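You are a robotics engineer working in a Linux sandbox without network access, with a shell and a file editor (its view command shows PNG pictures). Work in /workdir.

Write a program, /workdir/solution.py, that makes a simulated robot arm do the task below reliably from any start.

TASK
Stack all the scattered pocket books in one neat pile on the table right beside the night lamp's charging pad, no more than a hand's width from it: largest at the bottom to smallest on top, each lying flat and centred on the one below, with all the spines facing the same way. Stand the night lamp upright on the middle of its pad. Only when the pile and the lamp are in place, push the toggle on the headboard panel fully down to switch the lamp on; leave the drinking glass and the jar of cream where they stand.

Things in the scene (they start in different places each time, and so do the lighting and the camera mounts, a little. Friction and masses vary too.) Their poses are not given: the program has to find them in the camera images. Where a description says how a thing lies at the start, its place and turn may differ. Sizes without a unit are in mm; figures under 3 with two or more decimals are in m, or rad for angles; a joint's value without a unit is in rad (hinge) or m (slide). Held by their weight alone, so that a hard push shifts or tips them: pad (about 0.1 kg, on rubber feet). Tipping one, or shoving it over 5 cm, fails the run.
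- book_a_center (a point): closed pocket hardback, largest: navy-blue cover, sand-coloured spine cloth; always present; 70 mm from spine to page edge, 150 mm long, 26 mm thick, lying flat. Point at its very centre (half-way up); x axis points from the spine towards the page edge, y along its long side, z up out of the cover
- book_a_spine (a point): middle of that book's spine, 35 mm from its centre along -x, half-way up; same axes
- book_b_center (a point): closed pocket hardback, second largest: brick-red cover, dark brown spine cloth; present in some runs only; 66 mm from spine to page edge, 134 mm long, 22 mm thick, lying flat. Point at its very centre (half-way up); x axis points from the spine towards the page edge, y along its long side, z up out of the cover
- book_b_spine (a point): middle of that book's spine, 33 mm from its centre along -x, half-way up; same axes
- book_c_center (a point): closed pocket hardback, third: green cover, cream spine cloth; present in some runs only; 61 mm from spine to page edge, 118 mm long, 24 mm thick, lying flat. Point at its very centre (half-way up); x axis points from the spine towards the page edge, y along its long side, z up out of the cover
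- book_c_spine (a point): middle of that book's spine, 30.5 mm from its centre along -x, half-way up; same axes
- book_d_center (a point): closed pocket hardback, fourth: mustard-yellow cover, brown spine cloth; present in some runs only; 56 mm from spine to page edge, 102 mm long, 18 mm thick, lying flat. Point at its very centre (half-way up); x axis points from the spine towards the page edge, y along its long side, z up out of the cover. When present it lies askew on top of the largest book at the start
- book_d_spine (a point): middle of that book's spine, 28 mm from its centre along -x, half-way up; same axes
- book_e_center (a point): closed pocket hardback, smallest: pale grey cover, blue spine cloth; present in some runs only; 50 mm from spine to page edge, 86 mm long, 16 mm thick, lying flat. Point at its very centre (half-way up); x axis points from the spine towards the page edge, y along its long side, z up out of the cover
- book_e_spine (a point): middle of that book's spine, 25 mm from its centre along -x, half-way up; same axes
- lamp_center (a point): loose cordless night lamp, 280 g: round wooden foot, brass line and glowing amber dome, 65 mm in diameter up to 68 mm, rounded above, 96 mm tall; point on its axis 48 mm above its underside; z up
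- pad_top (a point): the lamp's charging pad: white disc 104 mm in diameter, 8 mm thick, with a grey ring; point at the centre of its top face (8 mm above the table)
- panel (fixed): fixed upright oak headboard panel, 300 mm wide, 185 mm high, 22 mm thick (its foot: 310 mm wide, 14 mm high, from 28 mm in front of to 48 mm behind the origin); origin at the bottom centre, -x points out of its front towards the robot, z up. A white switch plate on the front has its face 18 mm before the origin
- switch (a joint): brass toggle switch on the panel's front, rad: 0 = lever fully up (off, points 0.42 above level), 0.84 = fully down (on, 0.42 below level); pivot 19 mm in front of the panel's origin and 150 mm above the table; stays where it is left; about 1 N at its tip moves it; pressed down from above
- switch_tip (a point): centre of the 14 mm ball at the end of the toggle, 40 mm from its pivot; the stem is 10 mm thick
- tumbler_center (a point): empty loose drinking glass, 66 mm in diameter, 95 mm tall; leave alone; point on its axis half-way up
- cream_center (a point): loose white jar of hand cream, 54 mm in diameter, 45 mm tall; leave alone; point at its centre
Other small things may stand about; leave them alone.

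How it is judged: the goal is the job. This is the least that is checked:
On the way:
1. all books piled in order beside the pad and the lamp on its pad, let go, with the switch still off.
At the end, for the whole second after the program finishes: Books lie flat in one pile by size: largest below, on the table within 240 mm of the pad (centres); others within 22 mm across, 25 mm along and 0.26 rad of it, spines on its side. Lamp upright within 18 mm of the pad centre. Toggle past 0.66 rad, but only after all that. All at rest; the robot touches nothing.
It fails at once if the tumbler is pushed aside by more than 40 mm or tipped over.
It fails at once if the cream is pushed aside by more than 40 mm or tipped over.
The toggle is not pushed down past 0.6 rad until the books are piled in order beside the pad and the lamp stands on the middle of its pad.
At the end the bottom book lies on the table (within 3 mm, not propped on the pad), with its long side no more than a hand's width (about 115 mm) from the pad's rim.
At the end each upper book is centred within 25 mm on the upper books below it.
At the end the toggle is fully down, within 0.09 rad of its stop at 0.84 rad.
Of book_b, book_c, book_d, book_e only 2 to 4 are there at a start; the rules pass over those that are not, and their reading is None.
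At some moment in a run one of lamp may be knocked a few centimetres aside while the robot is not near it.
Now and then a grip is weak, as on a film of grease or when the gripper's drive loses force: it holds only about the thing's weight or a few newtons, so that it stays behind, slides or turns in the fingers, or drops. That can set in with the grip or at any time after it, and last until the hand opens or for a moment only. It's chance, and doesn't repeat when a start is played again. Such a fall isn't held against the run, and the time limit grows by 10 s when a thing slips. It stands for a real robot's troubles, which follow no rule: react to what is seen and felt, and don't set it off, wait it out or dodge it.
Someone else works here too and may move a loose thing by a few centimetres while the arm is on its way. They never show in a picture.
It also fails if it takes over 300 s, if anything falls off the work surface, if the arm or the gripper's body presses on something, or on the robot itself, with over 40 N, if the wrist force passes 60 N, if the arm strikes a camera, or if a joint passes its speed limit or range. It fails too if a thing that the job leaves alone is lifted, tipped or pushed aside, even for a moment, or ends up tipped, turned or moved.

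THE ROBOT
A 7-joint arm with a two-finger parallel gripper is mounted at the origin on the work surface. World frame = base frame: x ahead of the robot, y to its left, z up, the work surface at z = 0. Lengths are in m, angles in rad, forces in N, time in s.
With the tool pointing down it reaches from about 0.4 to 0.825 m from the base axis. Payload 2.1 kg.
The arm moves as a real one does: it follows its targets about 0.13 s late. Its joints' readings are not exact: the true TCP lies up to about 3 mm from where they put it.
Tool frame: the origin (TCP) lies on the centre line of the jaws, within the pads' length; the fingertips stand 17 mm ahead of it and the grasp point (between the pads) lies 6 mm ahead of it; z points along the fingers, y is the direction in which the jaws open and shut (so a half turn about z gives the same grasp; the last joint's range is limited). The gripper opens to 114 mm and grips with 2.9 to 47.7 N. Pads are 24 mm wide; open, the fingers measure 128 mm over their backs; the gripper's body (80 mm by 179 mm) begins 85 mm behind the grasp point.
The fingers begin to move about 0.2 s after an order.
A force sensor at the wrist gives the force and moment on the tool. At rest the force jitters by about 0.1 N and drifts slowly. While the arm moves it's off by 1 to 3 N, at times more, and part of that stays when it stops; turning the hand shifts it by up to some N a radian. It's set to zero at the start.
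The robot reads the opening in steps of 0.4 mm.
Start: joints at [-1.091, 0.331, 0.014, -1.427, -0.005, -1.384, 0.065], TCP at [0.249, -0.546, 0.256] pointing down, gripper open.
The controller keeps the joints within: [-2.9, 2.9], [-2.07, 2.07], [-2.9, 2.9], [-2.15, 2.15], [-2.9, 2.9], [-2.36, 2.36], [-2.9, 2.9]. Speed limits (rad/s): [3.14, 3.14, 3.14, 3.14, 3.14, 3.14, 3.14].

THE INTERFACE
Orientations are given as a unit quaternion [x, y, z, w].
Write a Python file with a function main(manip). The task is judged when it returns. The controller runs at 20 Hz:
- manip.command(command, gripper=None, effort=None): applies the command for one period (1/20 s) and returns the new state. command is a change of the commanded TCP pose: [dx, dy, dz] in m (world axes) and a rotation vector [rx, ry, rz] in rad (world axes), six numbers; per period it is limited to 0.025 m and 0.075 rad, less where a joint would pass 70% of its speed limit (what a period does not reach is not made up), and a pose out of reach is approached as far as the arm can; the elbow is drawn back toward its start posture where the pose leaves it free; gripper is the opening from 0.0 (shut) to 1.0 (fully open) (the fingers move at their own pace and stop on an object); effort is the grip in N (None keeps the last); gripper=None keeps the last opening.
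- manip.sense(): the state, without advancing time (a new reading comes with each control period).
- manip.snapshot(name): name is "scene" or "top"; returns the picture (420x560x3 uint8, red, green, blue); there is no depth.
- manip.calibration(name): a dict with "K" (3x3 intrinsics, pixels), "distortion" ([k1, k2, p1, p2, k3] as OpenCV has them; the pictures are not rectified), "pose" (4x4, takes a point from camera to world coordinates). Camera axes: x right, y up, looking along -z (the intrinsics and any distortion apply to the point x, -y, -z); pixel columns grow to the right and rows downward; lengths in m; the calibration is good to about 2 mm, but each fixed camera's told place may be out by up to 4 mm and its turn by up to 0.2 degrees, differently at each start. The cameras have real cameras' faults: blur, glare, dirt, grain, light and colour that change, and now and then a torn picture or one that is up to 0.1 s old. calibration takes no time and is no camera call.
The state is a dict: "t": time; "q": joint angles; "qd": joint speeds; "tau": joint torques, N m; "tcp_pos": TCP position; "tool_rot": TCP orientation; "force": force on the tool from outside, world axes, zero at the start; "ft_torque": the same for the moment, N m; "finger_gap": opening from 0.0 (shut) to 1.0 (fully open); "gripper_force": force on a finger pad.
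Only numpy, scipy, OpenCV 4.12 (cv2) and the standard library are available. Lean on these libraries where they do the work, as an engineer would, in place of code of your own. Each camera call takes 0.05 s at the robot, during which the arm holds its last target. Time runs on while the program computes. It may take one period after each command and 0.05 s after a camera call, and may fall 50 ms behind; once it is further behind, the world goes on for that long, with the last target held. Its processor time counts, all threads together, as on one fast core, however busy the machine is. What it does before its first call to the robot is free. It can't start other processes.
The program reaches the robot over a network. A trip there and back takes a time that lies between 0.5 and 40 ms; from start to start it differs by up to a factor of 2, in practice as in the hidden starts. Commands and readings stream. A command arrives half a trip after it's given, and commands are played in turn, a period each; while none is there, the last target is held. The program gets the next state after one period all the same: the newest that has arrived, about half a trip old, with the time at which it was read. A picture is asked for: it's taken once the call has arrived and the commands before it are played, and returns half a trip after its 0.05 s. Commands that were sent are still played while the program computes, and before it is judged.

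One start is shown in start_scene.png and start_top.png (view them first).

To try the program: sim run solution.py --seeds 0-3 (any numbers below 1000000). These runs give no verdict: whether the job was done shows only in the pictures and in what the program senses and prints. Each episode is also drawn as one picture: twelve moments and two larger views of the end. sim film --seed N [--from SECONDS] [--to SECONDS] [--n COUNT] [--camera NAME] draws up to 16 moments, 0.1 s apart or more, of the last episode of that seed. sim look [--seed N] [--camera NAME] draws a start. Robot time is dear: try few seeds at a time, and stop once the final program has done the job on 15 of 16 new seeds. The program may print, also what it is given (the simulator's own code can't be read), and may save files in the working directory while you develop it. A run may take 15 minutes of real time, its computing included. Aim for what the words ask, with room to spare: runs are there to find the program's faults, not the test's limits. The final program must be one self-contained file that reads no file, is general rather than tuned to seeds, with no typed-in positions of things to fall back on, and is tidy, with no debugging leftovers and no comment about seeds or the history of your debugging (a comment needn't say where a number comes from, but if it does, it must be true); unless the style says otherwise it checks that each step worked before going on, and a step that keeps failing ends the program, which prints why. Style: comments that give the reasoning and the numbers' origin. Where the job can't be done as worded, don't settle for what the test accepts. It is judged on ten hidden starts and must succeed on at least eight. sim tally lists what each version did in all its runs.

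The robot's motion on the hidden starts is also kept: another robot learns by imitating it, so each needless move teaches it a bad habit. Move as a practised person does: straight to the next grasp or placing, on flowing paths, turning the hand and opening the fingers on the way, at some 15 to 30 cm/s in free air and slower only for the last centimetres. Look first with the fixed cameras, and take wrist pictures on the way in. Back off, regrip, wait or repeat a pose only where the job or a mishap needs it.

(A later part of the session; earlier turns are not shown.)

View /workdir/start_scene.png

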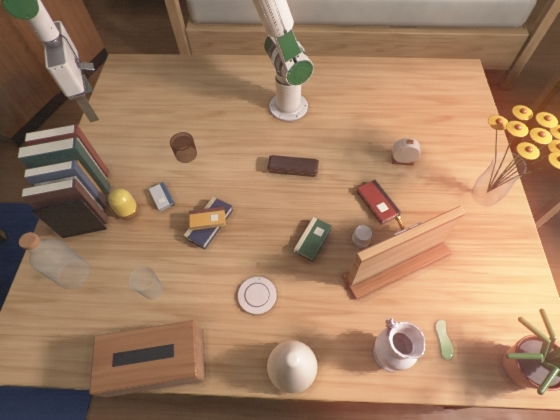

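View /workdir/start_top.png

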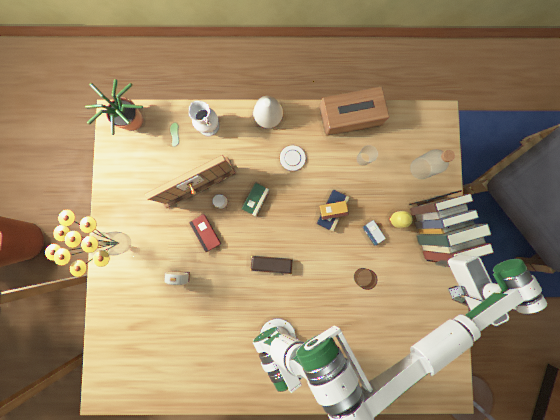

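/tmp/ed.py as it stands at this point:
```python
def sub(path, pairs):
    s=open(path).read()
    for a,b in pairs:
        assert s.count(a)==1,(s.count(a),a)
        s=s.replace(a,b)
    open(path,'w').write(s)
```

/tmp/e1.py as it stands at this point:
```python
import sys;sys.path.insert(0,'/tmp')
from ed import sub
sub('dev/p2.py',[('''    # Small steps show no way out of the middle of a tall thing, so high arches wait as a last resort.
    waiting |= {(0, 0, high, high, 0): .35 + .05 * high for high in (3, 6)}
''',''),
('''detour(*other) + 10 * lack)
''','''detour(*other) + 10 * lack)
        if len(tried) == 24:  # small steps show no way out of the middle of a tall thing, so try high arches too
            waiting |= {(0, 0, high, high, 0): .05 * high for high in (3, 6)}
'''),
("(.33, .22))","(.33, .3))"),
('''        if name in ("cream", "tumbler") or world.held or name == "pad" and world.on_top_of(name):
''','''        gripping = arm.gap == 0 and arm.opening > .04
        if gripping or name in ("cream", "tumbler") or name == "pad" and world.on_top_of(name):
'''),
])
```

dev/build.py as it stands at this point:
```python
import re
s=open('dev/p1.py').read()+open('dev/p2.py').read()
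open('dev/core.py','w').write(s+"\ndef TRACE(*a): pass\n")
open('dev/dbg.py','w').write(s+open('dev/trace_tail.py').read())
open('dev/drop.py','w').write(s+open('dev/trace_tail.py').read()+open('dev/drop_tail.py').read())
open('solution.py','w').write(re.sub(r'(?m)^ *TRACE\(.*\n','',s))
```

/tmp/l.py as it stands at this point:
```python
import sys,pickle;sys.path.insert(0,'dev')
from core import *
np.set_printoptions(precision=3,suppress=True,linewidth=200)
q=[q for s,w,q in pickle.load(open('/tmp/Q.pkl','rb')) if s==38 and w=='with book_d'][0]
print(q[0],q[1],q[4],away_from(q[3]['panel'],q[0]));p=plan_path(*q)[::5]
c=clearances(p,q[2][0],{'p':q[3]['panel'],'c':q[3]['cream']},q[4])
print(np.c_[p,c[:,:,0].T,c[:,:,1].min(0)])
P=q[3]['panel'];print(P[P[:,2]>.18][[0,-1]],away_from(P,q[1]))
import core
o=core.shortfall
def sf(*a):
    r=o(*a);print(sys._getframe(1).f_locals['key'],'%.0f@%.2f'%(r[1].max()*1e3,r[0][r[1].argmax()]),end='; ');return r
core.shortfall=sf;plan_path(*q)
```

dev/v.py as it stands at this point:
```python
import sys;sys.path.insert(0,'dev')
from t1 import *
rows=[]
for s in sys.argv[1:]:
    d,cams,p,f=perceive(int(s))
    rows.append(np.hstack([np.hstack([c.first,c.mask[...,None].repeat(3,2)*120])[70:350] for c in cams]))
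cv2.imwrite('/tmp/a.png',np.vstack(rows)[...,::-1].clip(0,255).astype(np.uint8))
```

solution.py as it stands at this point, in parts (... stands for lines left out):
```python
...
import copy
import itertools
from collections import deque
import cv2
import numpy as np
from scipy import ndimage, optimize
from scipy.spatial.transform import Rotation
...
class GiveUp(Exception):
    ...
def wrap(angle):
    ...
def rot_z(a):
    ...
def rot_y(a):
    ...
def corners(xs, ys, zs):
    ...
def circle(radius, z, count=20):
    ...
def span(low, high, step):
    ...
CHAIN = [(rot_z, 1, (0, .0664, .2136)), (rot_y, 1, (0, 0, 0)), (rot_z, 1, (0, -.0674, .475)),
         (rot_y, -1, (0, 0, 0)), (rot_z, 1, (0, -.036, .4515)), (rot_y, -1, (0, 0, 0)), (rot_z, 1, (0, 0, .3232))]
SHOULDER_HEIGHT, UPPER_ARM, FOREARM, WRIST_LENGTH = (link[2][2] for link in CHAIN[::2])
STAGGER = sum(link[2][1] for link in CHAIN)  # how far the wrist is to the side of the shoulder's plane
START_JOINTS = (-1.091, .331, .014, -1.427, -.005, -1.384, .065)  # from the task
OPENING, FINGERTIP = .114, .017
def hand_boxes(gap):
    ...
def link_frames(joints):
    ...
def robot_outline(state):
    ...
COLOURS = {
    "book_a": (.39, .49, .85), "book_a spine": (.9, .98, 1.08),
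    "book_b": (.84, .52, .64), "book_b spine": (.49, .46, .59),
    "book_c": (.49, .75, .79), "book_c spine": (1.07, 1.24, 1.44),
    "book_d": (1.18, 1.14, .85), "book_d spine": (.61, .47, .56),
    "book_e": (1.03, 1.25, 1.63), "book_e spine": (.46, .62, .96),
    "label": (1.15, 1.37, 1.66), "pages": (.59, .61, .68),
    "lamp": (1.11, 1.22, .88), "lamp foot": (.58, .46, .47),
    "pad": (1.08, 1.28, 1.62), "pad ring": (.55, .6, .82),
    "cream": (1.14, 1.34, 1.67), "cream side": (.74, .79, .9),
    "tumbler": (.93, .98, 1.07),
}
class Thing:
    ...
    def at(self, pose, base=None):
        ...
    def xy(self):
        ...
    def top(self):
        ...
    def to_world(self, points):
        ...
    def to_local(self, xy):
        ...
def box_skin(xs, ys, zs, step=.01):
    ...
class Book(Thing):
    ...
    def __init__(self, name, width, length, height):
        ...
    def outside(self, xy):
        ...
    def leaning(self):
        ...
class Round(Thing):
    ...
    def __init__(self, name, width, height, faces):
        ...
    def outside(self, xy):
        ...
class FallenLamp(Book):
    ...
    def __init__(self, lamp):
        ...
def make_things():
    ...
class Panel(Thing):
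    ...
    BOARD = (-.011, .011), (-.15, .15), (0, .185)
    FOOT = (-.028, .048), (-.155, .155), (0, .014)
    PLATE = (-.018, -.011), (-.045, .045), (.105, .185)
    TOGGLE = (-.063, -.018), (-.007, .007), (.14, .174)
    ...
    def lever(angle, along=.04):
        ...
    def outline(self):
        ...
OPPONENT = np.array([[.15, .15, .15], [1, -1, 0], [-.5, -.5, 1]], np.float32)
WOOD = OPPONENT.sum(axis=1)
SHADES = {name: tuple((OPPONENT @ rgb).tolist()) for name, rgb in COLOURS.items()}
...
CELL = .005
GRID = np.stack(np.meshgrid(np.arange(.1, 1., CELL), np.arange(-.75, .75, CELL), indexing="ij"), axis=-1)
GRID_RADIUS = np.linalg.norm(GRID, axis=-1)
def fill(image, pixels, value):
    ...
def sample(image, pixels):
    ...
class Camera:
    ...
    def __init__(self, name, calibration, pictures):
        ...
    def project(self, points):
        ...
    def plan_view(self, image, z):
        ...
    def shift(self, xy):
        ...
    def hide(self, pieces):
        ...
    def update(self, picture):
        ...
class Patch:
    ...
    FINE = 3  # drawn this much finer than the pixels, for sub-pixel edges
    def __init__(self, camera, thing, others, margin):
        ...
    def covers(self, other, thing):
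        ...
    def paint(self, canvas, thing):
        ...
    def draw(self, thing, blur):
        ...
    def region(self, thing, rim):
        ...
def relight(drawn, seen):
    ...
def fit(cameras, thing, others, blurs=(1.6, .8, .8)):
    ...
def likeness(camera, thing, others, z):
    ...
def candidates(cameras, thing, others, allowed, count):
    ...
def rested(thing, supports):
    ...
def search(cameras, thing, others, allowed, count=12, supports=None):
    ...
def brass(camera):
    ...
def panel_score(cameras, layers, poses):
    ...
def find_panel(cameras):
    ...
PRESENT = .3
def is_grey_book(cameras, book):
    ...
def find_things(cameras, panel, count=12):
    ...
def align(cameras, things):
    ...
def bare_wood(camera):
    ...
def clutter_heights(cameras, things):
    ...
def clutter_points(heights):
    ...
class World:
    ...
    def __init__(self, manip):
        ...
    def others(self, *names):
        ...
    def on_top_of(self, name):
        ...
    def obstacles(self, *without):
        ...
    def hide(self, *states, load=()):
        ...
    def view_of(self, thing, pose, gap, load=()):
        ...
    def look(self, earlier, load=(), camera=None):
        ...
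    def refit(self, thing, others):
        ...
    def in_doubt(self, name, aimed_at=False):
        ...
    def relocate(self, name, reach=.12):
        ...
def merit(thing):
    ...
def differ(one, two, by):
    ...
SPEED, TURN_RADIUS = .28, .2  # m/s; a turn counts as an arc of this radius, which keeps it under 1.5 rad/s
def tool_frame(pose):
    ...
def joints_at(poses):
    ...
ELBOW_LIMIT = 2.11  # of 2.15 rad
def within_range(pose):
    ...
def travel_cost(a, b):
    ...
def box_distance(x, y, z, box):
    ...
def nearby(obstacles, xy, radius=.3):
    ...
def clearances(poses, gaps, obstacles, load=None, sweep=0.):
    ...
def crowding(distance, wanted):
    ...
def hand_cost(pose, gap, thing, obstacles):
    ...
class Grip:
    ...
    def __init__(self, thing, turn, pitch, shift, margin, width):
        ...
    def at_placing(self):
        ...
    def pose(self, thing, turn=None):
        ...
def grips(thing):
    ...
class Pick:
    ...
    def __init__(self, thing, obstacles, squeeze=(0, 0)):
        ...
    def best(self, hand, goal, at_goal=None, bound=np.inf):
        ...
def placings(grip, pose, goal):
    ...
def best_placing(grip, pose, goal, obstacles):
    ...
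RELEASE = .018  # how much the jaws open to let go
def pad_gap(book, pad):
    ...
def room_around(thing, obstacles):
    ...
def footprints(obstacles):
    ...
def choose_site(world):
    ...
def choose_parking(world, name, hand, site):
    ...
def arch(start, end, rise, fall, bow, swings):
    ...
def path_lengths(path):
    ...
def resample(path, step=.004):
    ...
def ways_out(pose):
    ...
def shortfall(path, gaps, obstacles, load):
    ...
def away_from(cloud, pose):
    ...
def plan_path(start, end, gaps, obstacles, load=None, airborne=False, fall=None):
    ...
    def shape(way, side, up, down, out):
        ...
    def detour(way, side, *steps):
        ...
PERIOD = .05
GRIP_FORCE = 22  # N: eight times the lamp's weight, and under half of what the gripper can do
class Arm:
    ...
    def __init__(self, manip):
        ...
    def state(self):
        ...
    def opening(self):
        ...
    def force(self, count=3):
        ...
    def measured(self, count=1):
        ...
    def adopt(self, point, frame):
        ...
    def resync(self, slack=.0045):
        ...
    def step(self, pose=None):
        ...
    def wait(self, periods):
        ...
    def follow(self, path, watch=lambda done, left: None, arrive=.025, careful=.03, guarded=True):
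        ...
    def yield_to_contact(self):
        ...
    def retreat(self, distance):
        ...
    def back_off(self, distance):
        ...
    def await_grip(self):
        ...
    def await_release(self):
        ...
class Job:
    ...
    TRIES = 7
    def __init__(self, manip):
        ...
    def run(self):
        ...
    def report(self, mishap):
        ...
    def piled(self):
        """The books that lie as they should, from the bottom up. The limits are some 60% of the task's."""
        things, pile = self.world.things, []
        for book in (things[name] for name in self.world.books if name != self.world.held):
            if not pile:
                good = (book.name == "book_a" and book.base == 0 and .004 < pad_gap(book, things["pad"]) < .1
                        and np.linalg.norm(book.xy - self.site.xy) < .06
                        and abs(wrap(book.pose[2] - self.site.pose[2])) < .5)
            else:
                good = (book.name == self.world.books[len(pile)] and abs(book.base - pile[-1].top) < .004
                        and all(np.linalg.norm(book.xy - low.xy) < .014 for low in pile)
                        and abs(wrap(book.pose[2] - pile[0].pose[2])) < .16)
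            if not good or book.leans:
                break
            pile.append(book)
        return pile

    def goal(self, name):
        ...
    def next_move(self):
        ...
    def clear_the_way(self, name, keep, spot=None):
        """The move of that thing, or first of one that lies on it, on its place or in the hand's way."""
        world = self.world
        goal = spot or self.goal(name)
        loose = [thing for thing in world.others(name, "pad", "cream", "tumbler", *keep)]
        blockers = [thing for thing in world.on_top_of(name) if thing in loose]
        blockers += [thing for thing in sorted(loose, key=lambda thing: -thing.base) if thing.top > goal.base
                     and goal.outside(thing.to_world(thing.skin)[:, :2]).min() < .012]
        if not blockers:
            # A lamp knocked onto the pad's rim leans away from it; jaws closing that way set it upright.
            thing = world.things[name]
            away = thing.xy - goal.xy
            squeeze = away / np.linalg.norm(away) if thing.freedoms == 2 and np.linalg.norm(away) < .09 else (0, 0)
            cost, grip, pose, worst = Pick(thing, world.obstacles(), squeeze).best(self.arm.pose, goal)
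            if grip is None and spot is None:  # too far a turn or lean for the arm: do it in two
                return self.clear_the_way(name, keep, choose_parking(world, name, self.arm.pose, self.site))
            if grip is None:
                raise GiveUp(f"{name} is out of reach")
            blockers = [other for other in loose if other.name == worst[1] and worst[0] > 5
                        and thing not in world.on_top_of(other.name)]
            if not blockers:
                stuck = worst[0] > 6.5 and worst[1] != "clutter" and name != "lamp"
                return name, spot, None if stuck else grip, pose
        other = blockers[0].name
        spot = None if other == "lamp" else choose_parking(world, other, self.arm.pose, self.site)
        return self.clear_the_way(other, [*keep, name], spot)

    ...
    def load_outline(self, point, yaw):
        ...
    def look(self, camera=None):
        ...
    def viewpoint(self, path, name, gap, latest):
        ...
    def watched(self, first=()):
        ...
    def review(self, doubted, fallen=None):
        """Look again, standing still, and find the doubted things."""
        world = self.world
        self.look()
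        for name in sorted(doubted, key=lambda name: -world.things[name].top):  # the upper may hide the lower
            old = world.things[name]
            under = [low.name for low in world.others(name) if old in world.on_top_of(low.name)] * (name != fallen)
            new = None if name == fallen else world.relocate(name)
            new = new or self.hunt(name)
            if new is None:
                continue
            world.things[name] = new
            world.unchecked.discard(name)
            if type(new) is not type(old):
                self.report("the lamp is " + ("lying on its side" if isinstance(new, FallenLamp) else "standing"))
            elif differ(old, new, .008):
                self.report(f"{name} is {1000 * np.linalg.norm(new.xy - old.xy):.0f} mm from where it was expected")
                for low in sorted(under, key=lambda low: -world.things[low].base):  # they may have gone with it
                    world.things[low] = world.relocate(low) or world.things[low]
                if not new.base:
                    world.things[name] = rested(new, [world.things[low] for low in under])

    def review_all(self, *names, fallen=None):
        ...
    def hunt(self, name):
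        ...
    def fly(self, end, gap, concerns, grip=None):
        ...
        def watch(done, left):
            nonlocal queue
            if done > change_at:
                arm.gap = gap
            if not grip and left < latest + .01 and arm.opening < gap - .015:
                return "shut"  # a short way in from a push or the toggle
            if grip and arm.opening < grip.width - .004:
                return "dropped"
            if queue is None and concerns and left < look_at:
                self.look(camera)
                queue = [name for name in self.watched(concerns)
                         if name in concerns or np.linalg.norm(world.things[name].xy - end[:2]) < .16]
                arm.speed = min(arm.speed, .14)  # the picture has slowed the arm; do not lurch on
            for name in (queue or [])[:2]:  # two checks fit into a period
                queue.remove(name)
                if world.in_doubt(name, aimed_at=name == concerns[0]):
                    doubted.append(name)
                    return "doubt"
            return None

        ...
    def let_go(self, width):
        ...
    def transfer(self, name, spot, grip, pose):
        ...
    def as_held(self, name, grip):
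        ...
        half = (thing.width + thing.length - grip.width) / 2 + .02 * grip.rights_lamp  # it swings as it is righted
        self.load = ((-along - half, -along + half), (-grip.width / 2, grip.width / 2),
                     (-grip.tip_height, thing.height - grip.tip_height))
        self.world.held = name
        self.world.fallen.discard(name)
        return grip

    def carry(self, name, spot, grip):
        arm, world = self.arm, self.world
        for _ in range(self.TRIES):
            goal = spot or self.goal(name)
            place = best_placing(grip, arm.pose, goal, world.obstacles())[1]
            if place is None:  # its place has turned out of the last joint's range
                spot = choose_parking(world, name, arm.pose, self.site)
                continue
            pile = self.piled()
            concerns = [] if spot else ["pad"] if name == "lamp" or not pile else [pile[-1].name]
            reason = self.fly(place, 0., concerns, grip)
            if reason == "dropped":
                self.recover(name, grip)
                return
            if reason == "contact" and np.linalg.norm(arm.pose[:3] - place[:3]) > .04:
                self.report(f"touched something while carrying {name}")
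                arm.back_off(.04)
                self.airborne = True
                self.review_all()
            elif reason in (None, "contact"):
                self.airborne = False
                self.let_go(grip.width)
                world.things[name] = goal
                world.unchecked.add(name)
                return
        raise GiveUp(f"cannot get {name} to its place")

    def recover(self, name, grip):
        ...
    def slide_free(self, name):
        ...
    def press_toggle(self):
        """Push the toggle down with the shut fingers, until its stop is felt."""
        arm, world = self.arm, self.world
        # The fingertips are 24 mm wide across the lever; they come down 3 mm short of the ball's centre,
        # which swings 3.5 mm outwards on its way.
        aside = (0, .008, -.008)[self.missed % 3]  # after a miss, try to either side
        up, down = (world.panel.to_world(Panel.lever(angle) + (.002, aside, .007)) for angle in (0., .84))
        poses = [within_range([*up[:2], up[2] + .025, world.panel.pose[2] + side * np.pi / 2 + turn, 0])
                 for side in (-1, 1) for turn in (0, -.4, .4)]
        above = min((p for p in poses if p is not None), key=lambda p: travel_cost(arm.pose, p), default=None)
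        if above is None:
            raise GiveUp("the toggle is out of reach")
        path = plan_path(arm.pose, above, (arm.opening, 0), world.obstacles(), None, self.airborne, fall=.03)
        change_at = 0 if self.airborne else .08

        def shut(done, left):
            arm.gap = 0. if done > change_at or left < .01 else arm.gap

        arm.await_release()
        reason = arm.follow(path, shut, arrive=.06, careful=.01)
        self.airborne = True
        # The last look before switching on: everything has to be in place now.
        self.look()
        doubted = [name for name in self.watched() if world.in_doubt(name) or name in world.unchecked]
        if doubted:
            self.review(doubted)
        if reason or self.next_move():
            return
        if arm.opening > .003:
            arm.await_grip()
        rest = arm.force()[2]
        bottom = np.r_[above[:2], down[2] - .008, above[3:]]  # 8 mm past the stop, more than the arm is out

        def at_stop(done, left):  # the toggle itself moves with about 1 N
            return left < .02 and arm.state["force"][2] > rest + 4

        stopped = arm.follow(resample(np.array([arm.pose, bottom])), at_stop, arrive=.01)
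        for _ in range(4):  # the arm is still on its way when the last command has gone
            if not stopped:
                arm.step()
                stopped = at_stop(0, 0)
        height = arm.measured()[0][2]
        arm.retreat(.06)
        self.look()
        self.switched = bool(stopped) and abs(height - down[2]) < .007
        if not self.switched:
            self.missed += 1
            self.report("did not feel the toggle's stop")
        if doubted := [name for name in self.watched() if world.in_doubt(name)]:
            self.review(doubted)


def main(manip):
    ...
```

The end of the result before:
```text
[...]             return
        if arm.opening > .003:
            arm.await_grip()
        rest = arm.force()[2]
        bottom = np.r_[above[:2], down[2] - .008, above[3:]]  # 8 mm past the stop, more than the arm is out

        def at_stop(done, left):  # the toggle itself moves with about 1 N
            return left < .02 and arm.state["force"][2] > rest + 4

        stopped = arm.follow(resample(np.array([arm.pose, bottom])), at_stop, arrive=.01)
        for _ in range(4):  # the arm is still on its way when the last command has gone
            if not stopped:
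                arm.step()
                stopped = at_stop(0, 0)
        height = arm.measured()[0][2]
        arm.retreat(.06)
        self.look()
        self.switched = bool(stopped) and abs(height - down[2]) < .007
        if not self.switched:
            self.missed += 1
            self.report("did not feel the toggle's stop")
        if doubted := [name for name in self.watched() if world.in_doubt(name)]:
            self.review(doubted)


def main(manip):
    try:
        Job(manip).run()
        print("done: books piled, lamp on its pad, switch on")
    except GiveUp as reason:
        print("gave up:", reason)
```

```bash
cd /workdir; export OMP_NUM_THREADS=1; cat > /tmp/e1.py <<'EOF'
import sys;sys.path.insert(0,'/tmp')
from ed import sub
sub('dev/p2.py',[('''        if reason or self.next_move():
            return
''','''        if travel_cost(arm.pose, above) > .01 or self.next_move():  # stopped short, or moved off to search
            return
'''),
("        reason = arm.follow(path, shut, arrive=.06, careful=.01)\n","        arm.follow(path, shut, arrive=.06, careful=.01)\n"),
('''            if reason == "contact" and np.linalg.norm(arm.pose[:3] - place[:3]) > .04:
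''','''            # Contact right over the place means that it is down, even if it has slid some cm in the fingers.
            if reason == "contact" and (np.abs(arm.pose[:3] - place[:3]) > (.025, .025, .06)).any():
'''),
('''"shut"  # a short way in from a push or the toggle''','''"shut"  # the way was too short for shut fingers to open'''),
('''[thing for thing in world.others(name, "pad", "cream", "tumbler", *keep)]''','''world.others(name, "pad", "cream", "tumbler", *keep)'''),
('''from the bottom up. The limits are some 60% of the task's."""''','''from the bottom up: within some 60% of the task's offset and turn."""'''),
('''        """Look again, standing still, and find the doubted things."""''','''        """Look again, standing still, and find the doubted things; the fallen one may be far off."""'''),
('''    def carry(self, name, spot, grip):
''','''    def carry(self, name, spot, grip):
        """Put the held thing down, aiming again whenever what it goes on turns out to have moved."""
'''),
])
EOF
python3 /tmp/e1.py; python3 dev/build.py; awk 'length>120' solution.py; md5sum solution.py; sim run solution.py --seeds 300-303
```

```text
bb1b193632eeb92bf4e71a353ee83c6d  solution.py
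seed 300: ran (47.03 s, 1.77 s of it while the program computed)
  peaks (forces smoothed over 0.04 s; joint_speed as a share of its limit): {'wrist_N': 8.47, 'joint_speed': 0.39}; upsets: ['pad was moved 15 mm at 4.1 s']
  printed:
    5.1 s: pad is 15 mm from where it was expected
    done: books piled, lamp on its pad, switch on
seed 301: ran (47.48 s, 1.77 s of it while the program computed)
  peaks (forces smoothed over 0.04 s; joint_speed as a share of its limit): {'wrist_N': 7.98, 'joint_speed': 0.5}; upsets: ['pad was moved 23 mm at 4.6 s']
  printed:
    6.1 s: pad is 21 mm from where it was expected
    16.8 s: book_b slipped out of the fingers
    done: books piled, lamp on its pad, switch on
seed 302: ran (41.51 s, 1.34 s of it while the program computed)
  peaks (forces smoothed over 0.04 s; joint_speed as a share of its limit): {'wrist_N': 9.46, 'joint_speed': 0.48}; upsets: ['pad was moved 35 mm at 10.4 s']
  printed:
    10.9 s: pad is 35 mm from where it was expected
    37.6 s: did not feel the toggle's stop
    done: books piled, lamp on its pad, switch on
seed 303: ran (35.43 s, 1.99 s of it while the program computed)
  peaks (forces smoothed over 0.04 s; joint_speed as a share of its limit): {'wrist_N': 9.29, 'joint_speed': 0.31}
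  printed:
    done: books piled, lamp on its pad, switch on
seed 300 drawn, picture: /workdir/pics/film_135_300.png
seed 301 drawn, picture: /workdir/pics/film_135_301.png
seed 302 drawn, picture: /workdir/pics/film_135_302.png
seed 303 drawn, picture: /workdir/pics/film_135_303.png
4 run
```

```bash
cd /workdir; sim film --seed 302 --from 34.8 --to 41.4 --n 16 --camera scene; cat > dev/sheet.py <<'EOF'
import sys,glob,cv2,numpy as np
rows=[]
for s in sys.argv[1:]:
    f=max(glob.glob(f'pics/film_*_{s}.png'),key=lambda p:int(p.split('_')[1]));im=cv2.imread(f)
    a=cv2.resize(im[850:1040,760:1160],None,fx=2.4,fy=2.4,interpolation=cv2.INTER_CUBIC);cv2.putText(a,s,(5,25),0,.9,(255,255,255),2);rows.append(a)
cv2.imwrite('/tmp/a.png',np.vstack([np.hstack(rows[i:i+2]) for i in range(0,len(rows),2)]))
EOF
python3 dev/sheet.py 300 301 302 303
```

View /tmp/a.png

```text
picture: /workdir/pics/part_3_302.png
```

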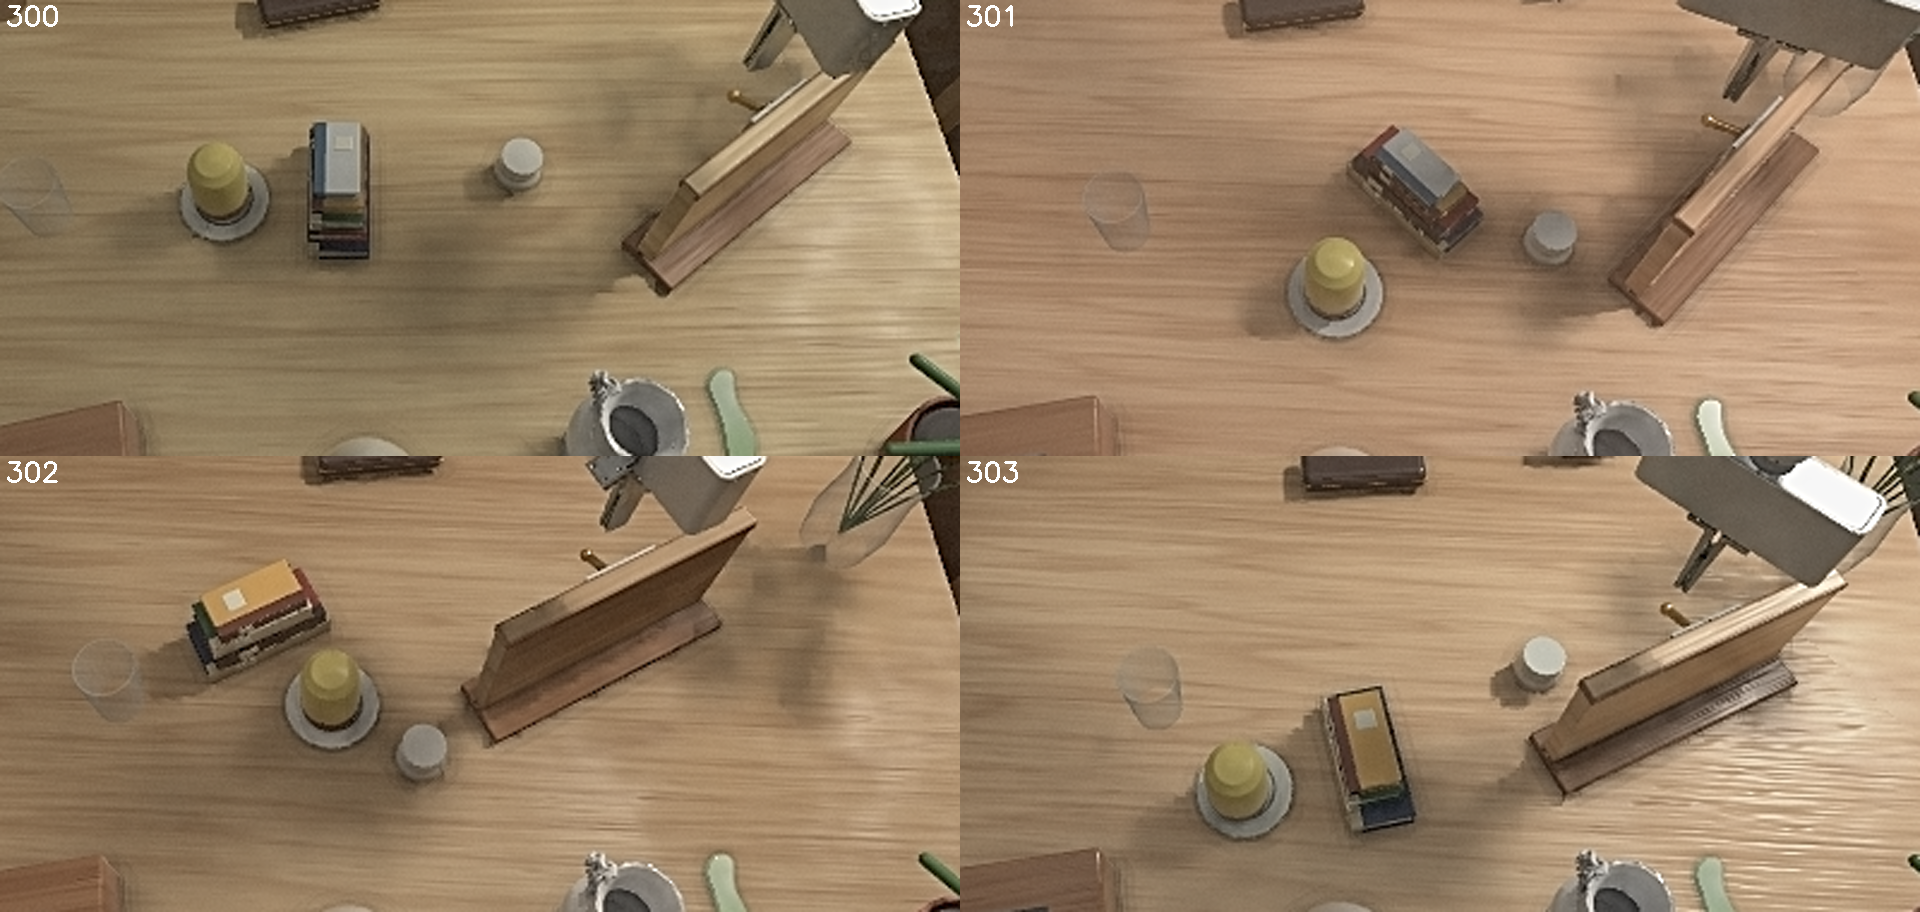

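```bash
cd /workdir; export OMP_NUM_THREADS=1; sim run dev/dbg.py --seeds 302 | grep -v drawn; cat > /tmp/l.py <<'EOF'
import pickle,glob,numpy as np,os
np.set_printoptions(precision=1,suppress=True,linewidth=250)
for f in sorted(glob.glob('runs/*.pkl'),key=os.path.getmtime):
    LOG=pickle.load(open(f,'rb'))[0]
    for i,e in enumerate(LOG):
        if e[2]=='toggle':
            S=[x[5] for x in LOG[:i] if x[2]=='step'][-24:]
            print(f[5:9],e[3],'%.1f'%(e[4]*1e3),np.array([s['force'][2] for s in S]))
print(np.array([s['tcp_pos'][2]-.017 for s in S])*1e3)
EOF
python3 /tmp/l.py
```

```text
seed 302: ran (39.49 s, 1.45 s of it while the program computed)
  peaks (forces smoothed over 0.04 s; joint_speed as a share of its limit): {'wrist_N': 9.36, 'joint_speed': 0.48}; upsets: ['pad was moved 35 mm at 10.3 s']
  printed:
    10.9 s: pad is 35 mm from where it was expected
    done: books piled, lamp on its pad, switch on
    KEY 16d9b270
1 run
15cd stop -0.8 [ 0.4 -0.3  0.6  0.2  0.5 -0.1  0.2  0.   0.4  0.9  0.4 -0.7 -1.3 -0.   0.7  3.2  1.2  1.   0.6  1.8  1.2  0.8  2.9  5.2]
1677 stop -0.7 [-0.   0.8  0.4  0.6  1.3  0.1  0.3  0.1 -0.   0.9 -0.2 -0.   0.5 -0.8 -1.3  1.1  1.4  0.3  0.9  0.8  0.5  0.9  1.7  6.2]
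173f stop -1.8 [ 0.1  0.1 -0.4  0.8  0.8  0.1  0.2  0.5  0.4  1.1  1.5  1.   0.1 -0.6  1.8  1.1  1.8  1.2 -0.2  0.   0.5  1.   2.   5.8]
15f4 stop -0.0 [-0.3 -1.4 -0.1  0.1  1.7 -0.7 -0.1  0.4  0.4  0.7  1.  -0.6  0.3  2.   0.4  0.   0.9  1.1  1.7  1.4  1.6  1.8  3.7  5.7]
165d stop -0.3 [-2.1  1.7  0.1 -0.   1.1 -0.1 -0.   0.1  0.3  0.7  0.7  0.   0.2  2.1  1.7  1.5  1.2  1.1  2.   1.5  1.3  1.8  3.8  6.4]
17b1 stop 1.0 [ 0.1 -0.6  1.3  0.5  0.6 -1.5 -0.3  0.3  0.7  1.2  1.3  0.7  0.5  0.7  0.7  0.9  1.8  1.   1.   1.3  2.   1.5  2.5  5.8]
1801 stop 1.0 [-0.1  0.7  0.2  0.8  1.3  0.9  0.5  0.8  1.2  1.2  1.1  0.7  0.7  0.7  0.3  2.1 -0.2  0.1  0.6  0.7  1.4  3.3  2.   5.4]
16fb stop -0.2 [ 0.  -0.2  0.4  1.2 -0.1  0.7  0.5  0.1  0.7  1.4  1.4  0.6  1.  -0.2  2.5  3.1  0.8  0.6  1.6  2.1  2.1  1.4  3.1  5.4]
16c6 True 0.6 [-1.  -0.5  0.8  1.2  0.4  0.7  0.   0.3  0.5  0.3  0.1 -0.  -1.  -0.1  3.2  2.  -0.2  0.8  1.9  1.6  1.6  1.7  2.2  5.2]
1715 True -2.4 [-0.2  0.7  0.5 -0.5  0.1  0.4  0.4  1.2 -0.  -0.7 -0.7  1.2  1.4  1.2  0.8  2.1  0.4  1.3  1.   1.3  0.9  1.7  4.1  5.5]
165d True -1.4 [ 1.1  0.7  1.   0.  -0.   0.2  1.1  0.6 -0.2 -0.1  0.9 -0.   1.3  1.4  0.9  0.3  1.3  0.8  1.8  1.5  0.7  1.4  3.   4.6]
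1664 True 0.6 [ 2.6  0.1  0.3 -0.6  0.5  0.3  0.2  0.4  0.4  0.1  1.2 -0.1  0.8 -1.1 -1.3  1.6  0.4  1.   0.7  2.1  1.8  1.5  1.5  4.8]
1613 True -0.3 [-1.2 -0.7 -0.9  0.2 -1.6  0.2  0.4  1.1 -0.1  1.  -0.1  0.2 -0.9  2.1  2.8  0.6  0.7  1.6  2.4  1.7  1.   0.8  1.6  3.6]
176d True 0.1 [ 0.5  0.8  1.6  0.4  1.8  0.5 -0.1  0.5  0.2  0.2  1.1  0.5 -0.8  1.6  2.1  1.2  0.4  1.5  0.3  1.3  1.5  1.2  3.1  6.1]
17da True -0.2 [-0.7 -0.4 -0.1  0.1  0.  -0.1  0.1  0.4  0.1  0.5  1.7  1.3  0.8  2.7  2.4  1.7  1.5  0.9  1.2  1.6  1.1  1.1  2.1  5.2]
17f5 True -0.3 [1.1 1.  0.5 0.3 1.3 0.3 0.4 1.  1.5 0.8 1.  1.  3.  3.5 2.7 2.  1.6 1.3 1.  1.7 1.4 1.8 2.4 5.5]
16ff True 0.6 [-0.4 -0.6  1.4  0.2 -0.3 -0.2 -0.2  0.4  0.4  0.1  0.2  0.2  0.9  0.1  2.6  1.8  1.7  1.1  1.6  1.7  2.1  1.9  0.8  4.8]
16a1 True 1.8 [-0.8  0.5  1.7  1.2 -0.8  0.3 -0.5 -0.   0.3  0.2  0.3  1.2 -0.3 -0.1 -0.1  1.8  1.3  1.3  2.4  0.8  1.7  1.9  2.3  3.7]
16d9 True 0.7 [-0.7  0.2  0.6  0.4  0.6  0.6 -0.2  0.   0.7  0.8  0.9  0.1  0.1 -0.9  1.3  0.1  0.3  1.   1.3  2.3  1.8  0.7  1.1  4.6]
[206.6 209.5 211.3 211.8 211.6 210.1 199.9 199.5 198.5 196.2 192.4 186.9 179.8 172.3 165.9 160.7 156.6 153.3 150.6 148.3 146.2 144.2 142.5 141.4]
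```

```bash
cd /workdir; export OMP_NUM_THREADS=1; cat > /tmp/e1.py <<'EOF'
import sys;sys.path.insert(0,'/tmp')
from ed import sub
sub('dev/p2.py',[('''        def at_stop(done, left):  # the toggle itself moves with about 1 N
            return left < .02 and arm.state["force"][2] > rest + 4
''','''        def at_stop(*_):  # the toggle moves with about 1 N, but in practice runs its first touch read up to 3.5 N
            return arm.measured()[0][2] < down[2] + .005 and arm.state["force"][2] > rest + 4.5
'''),("at_stop(0, 0)","at_stop()")])
EOF
python3 /tmp/e1.py; python3 dev/build.py; awk 'length>120' solution.py; md5sum solution.py; sim run solution.py --seeds 400-403 | grep -v drawn;  python3 dev/sheet.py 400 401 402 403
```

View /tmp/a.png

```text
6001dc65c644aa7c0b3dd5919f229ddf  solution.py
seed 400: ran (47.5 s, 2.27 s of it while the program computed)
  peaks (forces smoothed over 0.04 s; joint_speed as a share of its limit): {'wrist_N': 7.54, 'joint_speed': 0.49}; upsets: ['lamp knocked at 31.0 s']
  printed:
    32.0 s: lamp is 82 mm from where it was expected
    36.9 s: no proper hold on lamp
    done: books piled, lamp on its pad, switch on
seed 401: ran (44.33 s, 2.1 s of it while the program computed)
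  peaks (forces smoothed over 0.04 s; joint_speed as a share of its limit): {'wrist_N': 10.37, 'joint_speed': 0.46}; upsets: ['pad was moved 19 mm at 7.0 s']
  printed:
    7.5 s: pad is 17 mm from where it was expected
    31.5 s: lamp slipped out of the fingers
    done: books piled, lamp on its pad, switch on
seed 402: ran (47.96 s, 2.94 s of it while the program computed)
  peaks (forces smoothed over 0.04 s; joint_speed as a share of its limit): {'wrist_N': 7.36, 'joint_speed': 0.54}; upsets: ['pad was moved 20 mm at 6.5 s']
  printed:
    11.3 s: pad is 18 mm from where it was expected
    done: books piled, lamp on its pad, switch on
seed 403: ran (43.66 s, 1.71 s of it while the program computed)
  peaks (forces smoothed over 0.04 s; joint_speed as a share of its limit): {'wrist_N': 9.83, 'joint_speed': 0.47}; upsets: ['pad was moved 28 mm at 8.7 s', 'lamp knocked at 23.2 s']
  printed:
    9.2 s: pad is 27 mm from where it was expected
    14.2 s: book_b slipped out of the fingers
    28.9 s: lamp is 47 mm from where it was expected
    done: books piled, lamp on its pad, switch on
4 run
```

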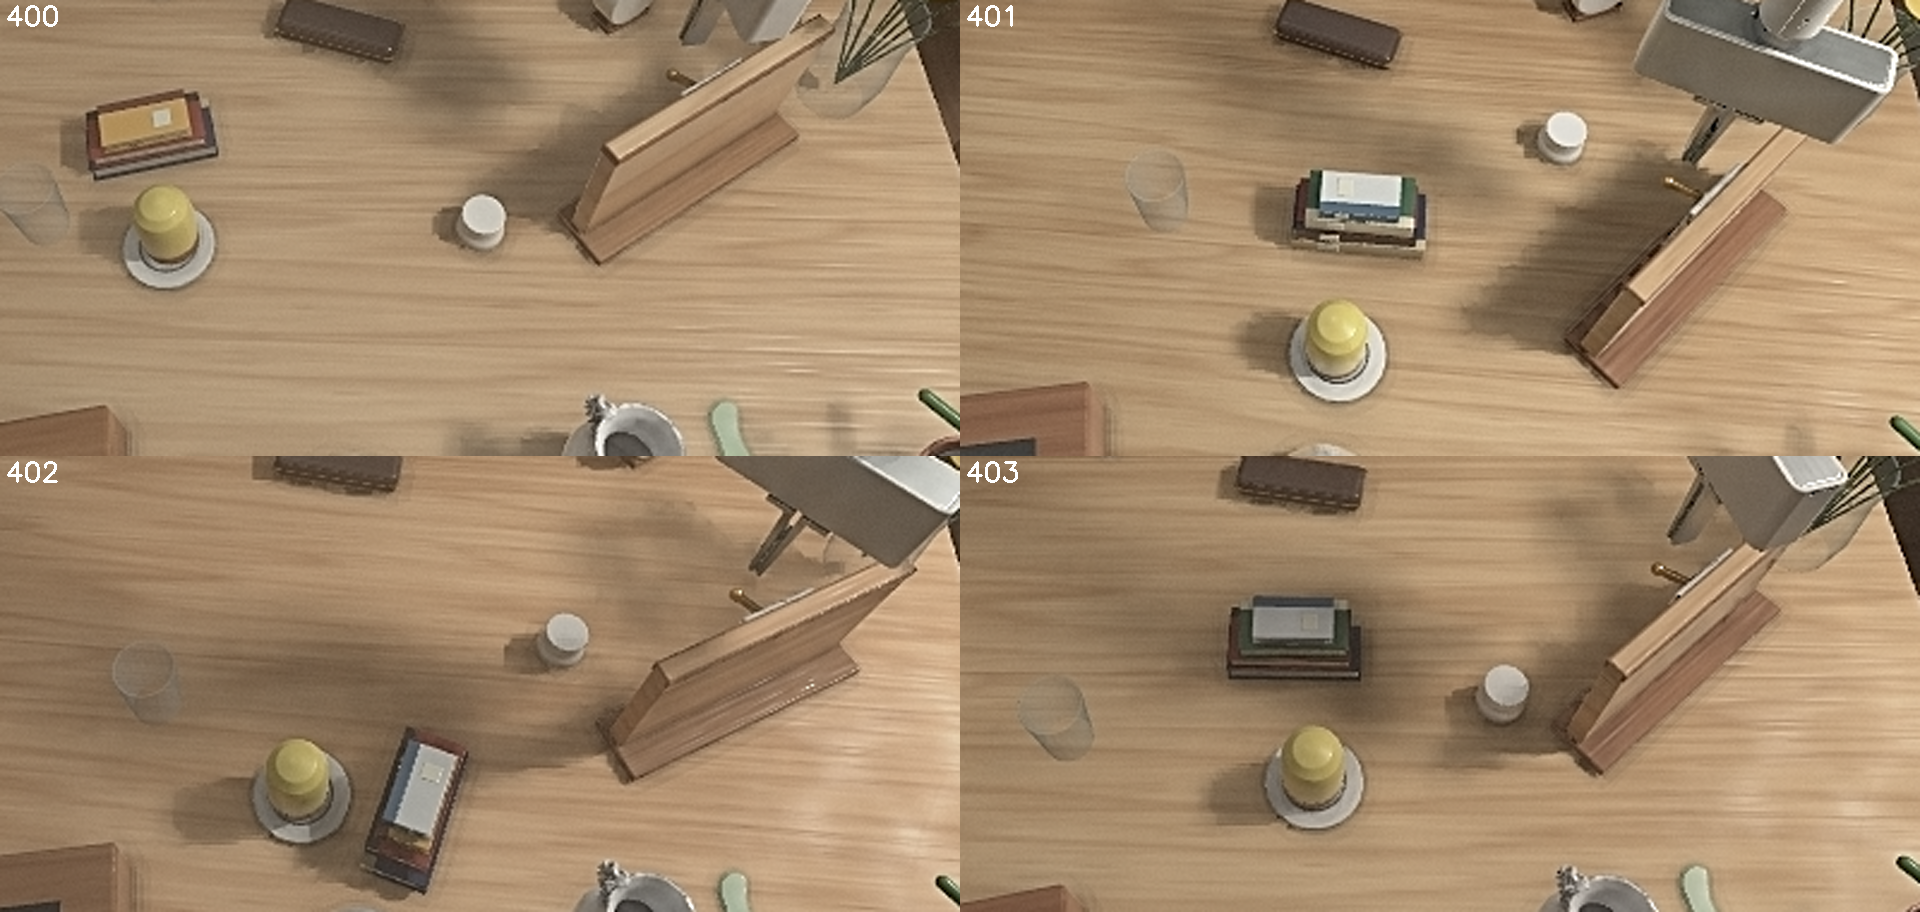

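```bash
cd /workdir; export OMP_NUM_THREADS=1; sim run solution.py --seeds 404-409 | grep -v drawn;  python3 dev/sheet.py 404 405 406 407 408 409; sim tally | tail -3
```

View /tmp/a.png

```text
seed 404: ran (35.37 s, 1.77 s of it while the program computed)
  peaks (forces smoothed over 0.04 s; joint_speed as a share of its limit): {'wrist_N': 9.19, 'joint_speed': 0.32}; upsets: ['pad was moved 27 mm at 4.4 s']
  printed:
    5.6 s: pad is 27 mm from where it was expected
    done: books piled, lamp on its pad, switch on
seed 405: ran (66.2 s, 2.62 s of it while the program computed)
  peaks (forces smoothed over 0.04 s; joint_speed as a share of its limit): {'wrist_N': 9.47, 'joint_speed': 0.41}; upsets: ['lamp knocked at 45.7 s']
  printed:
    46.0 s: lamp is 74 mm from where it was expected
    54.8 s: lamp is 20 mm from where it was expected
    done: books piled, lamp on its pad, switch on
seed 406: ran (62.71 s, 3.41 s of it while the program computed)
  peaks (forces smoothed over 0.04 s; joint_speed as a share of its limit): {'wrist_N': 18.73, 'joint_speed': 0.43}; upsets: ['lamp knocked at 35.4 s']
  printed:
    5.2 s: book_d slipped out of the fingers
    36.7 s: lamp is 70 mm from where it was expected
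    41.0 s: no proper hold on lamp
    44.1 s: no proper hold on lamp
    done: books piled, lamp on its pad, switch on
seed 407: ran (41.92 s, 1.96 s of it while the program computed)
  peaks (forces smoothed over 0.04 s; joint_speed as a share of its limit): {'wrist_N': 9.57, 'joint_speed': 0.39}; upsets: ['lamp knocked at 29.2 s']
  printed:
    29.4 s: lamp is 60 mm from where it was expected
    31.8 s: lamp is 14 mm from where it was expected
    done: books piled, lamp on its pad, switch on
seed 408: ran (36.04 s, 1.9 s of it while the program computed)
  peaks (forces smoothed over 0.04 s; joint_speed as a share of its limit): {'wrist_N': 10.27, 'joint_speed': 0.49}; upsets: ['pad was moved 26 mm at 5.7 s']
  printed:
    6.3 s: book_a slipped out of the fingers
    8.9 s: book_a is 16 mm from where it was expected
    8.9 s: pad is 26 mm from where it was expected
    done: books piled, lamp on its pad, switch on
seed 409: ran (32.85 s, 1.67 s of it while the program computed)
  peaks (forces smoothed over 0.04 s; joint_speed as a share of its limit): {'wrist_N': 9.44, 'joint_speed': 0.41}
  printed:
    done: books piled, lamp on its pad, switch on
6 run
version 17, solution.py: 4 runs, on seeds 300-303; peak wrist force 10 N, highest fall 0 mm, largest shift of a thing to be left alone 0 mm
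version 18, dev/dbg.py: 1 runs, on seeds 302; peak wrist force 9 N, highest fall 0 mm, largest shift of a thing to be left alone 0 mm
version 19, solution.py as it stands: 10 runs, on seeds 400-409; peak wrist force 19 N, highest fall 20 mm, largest shift of a thing to be left alone 0 mm
```

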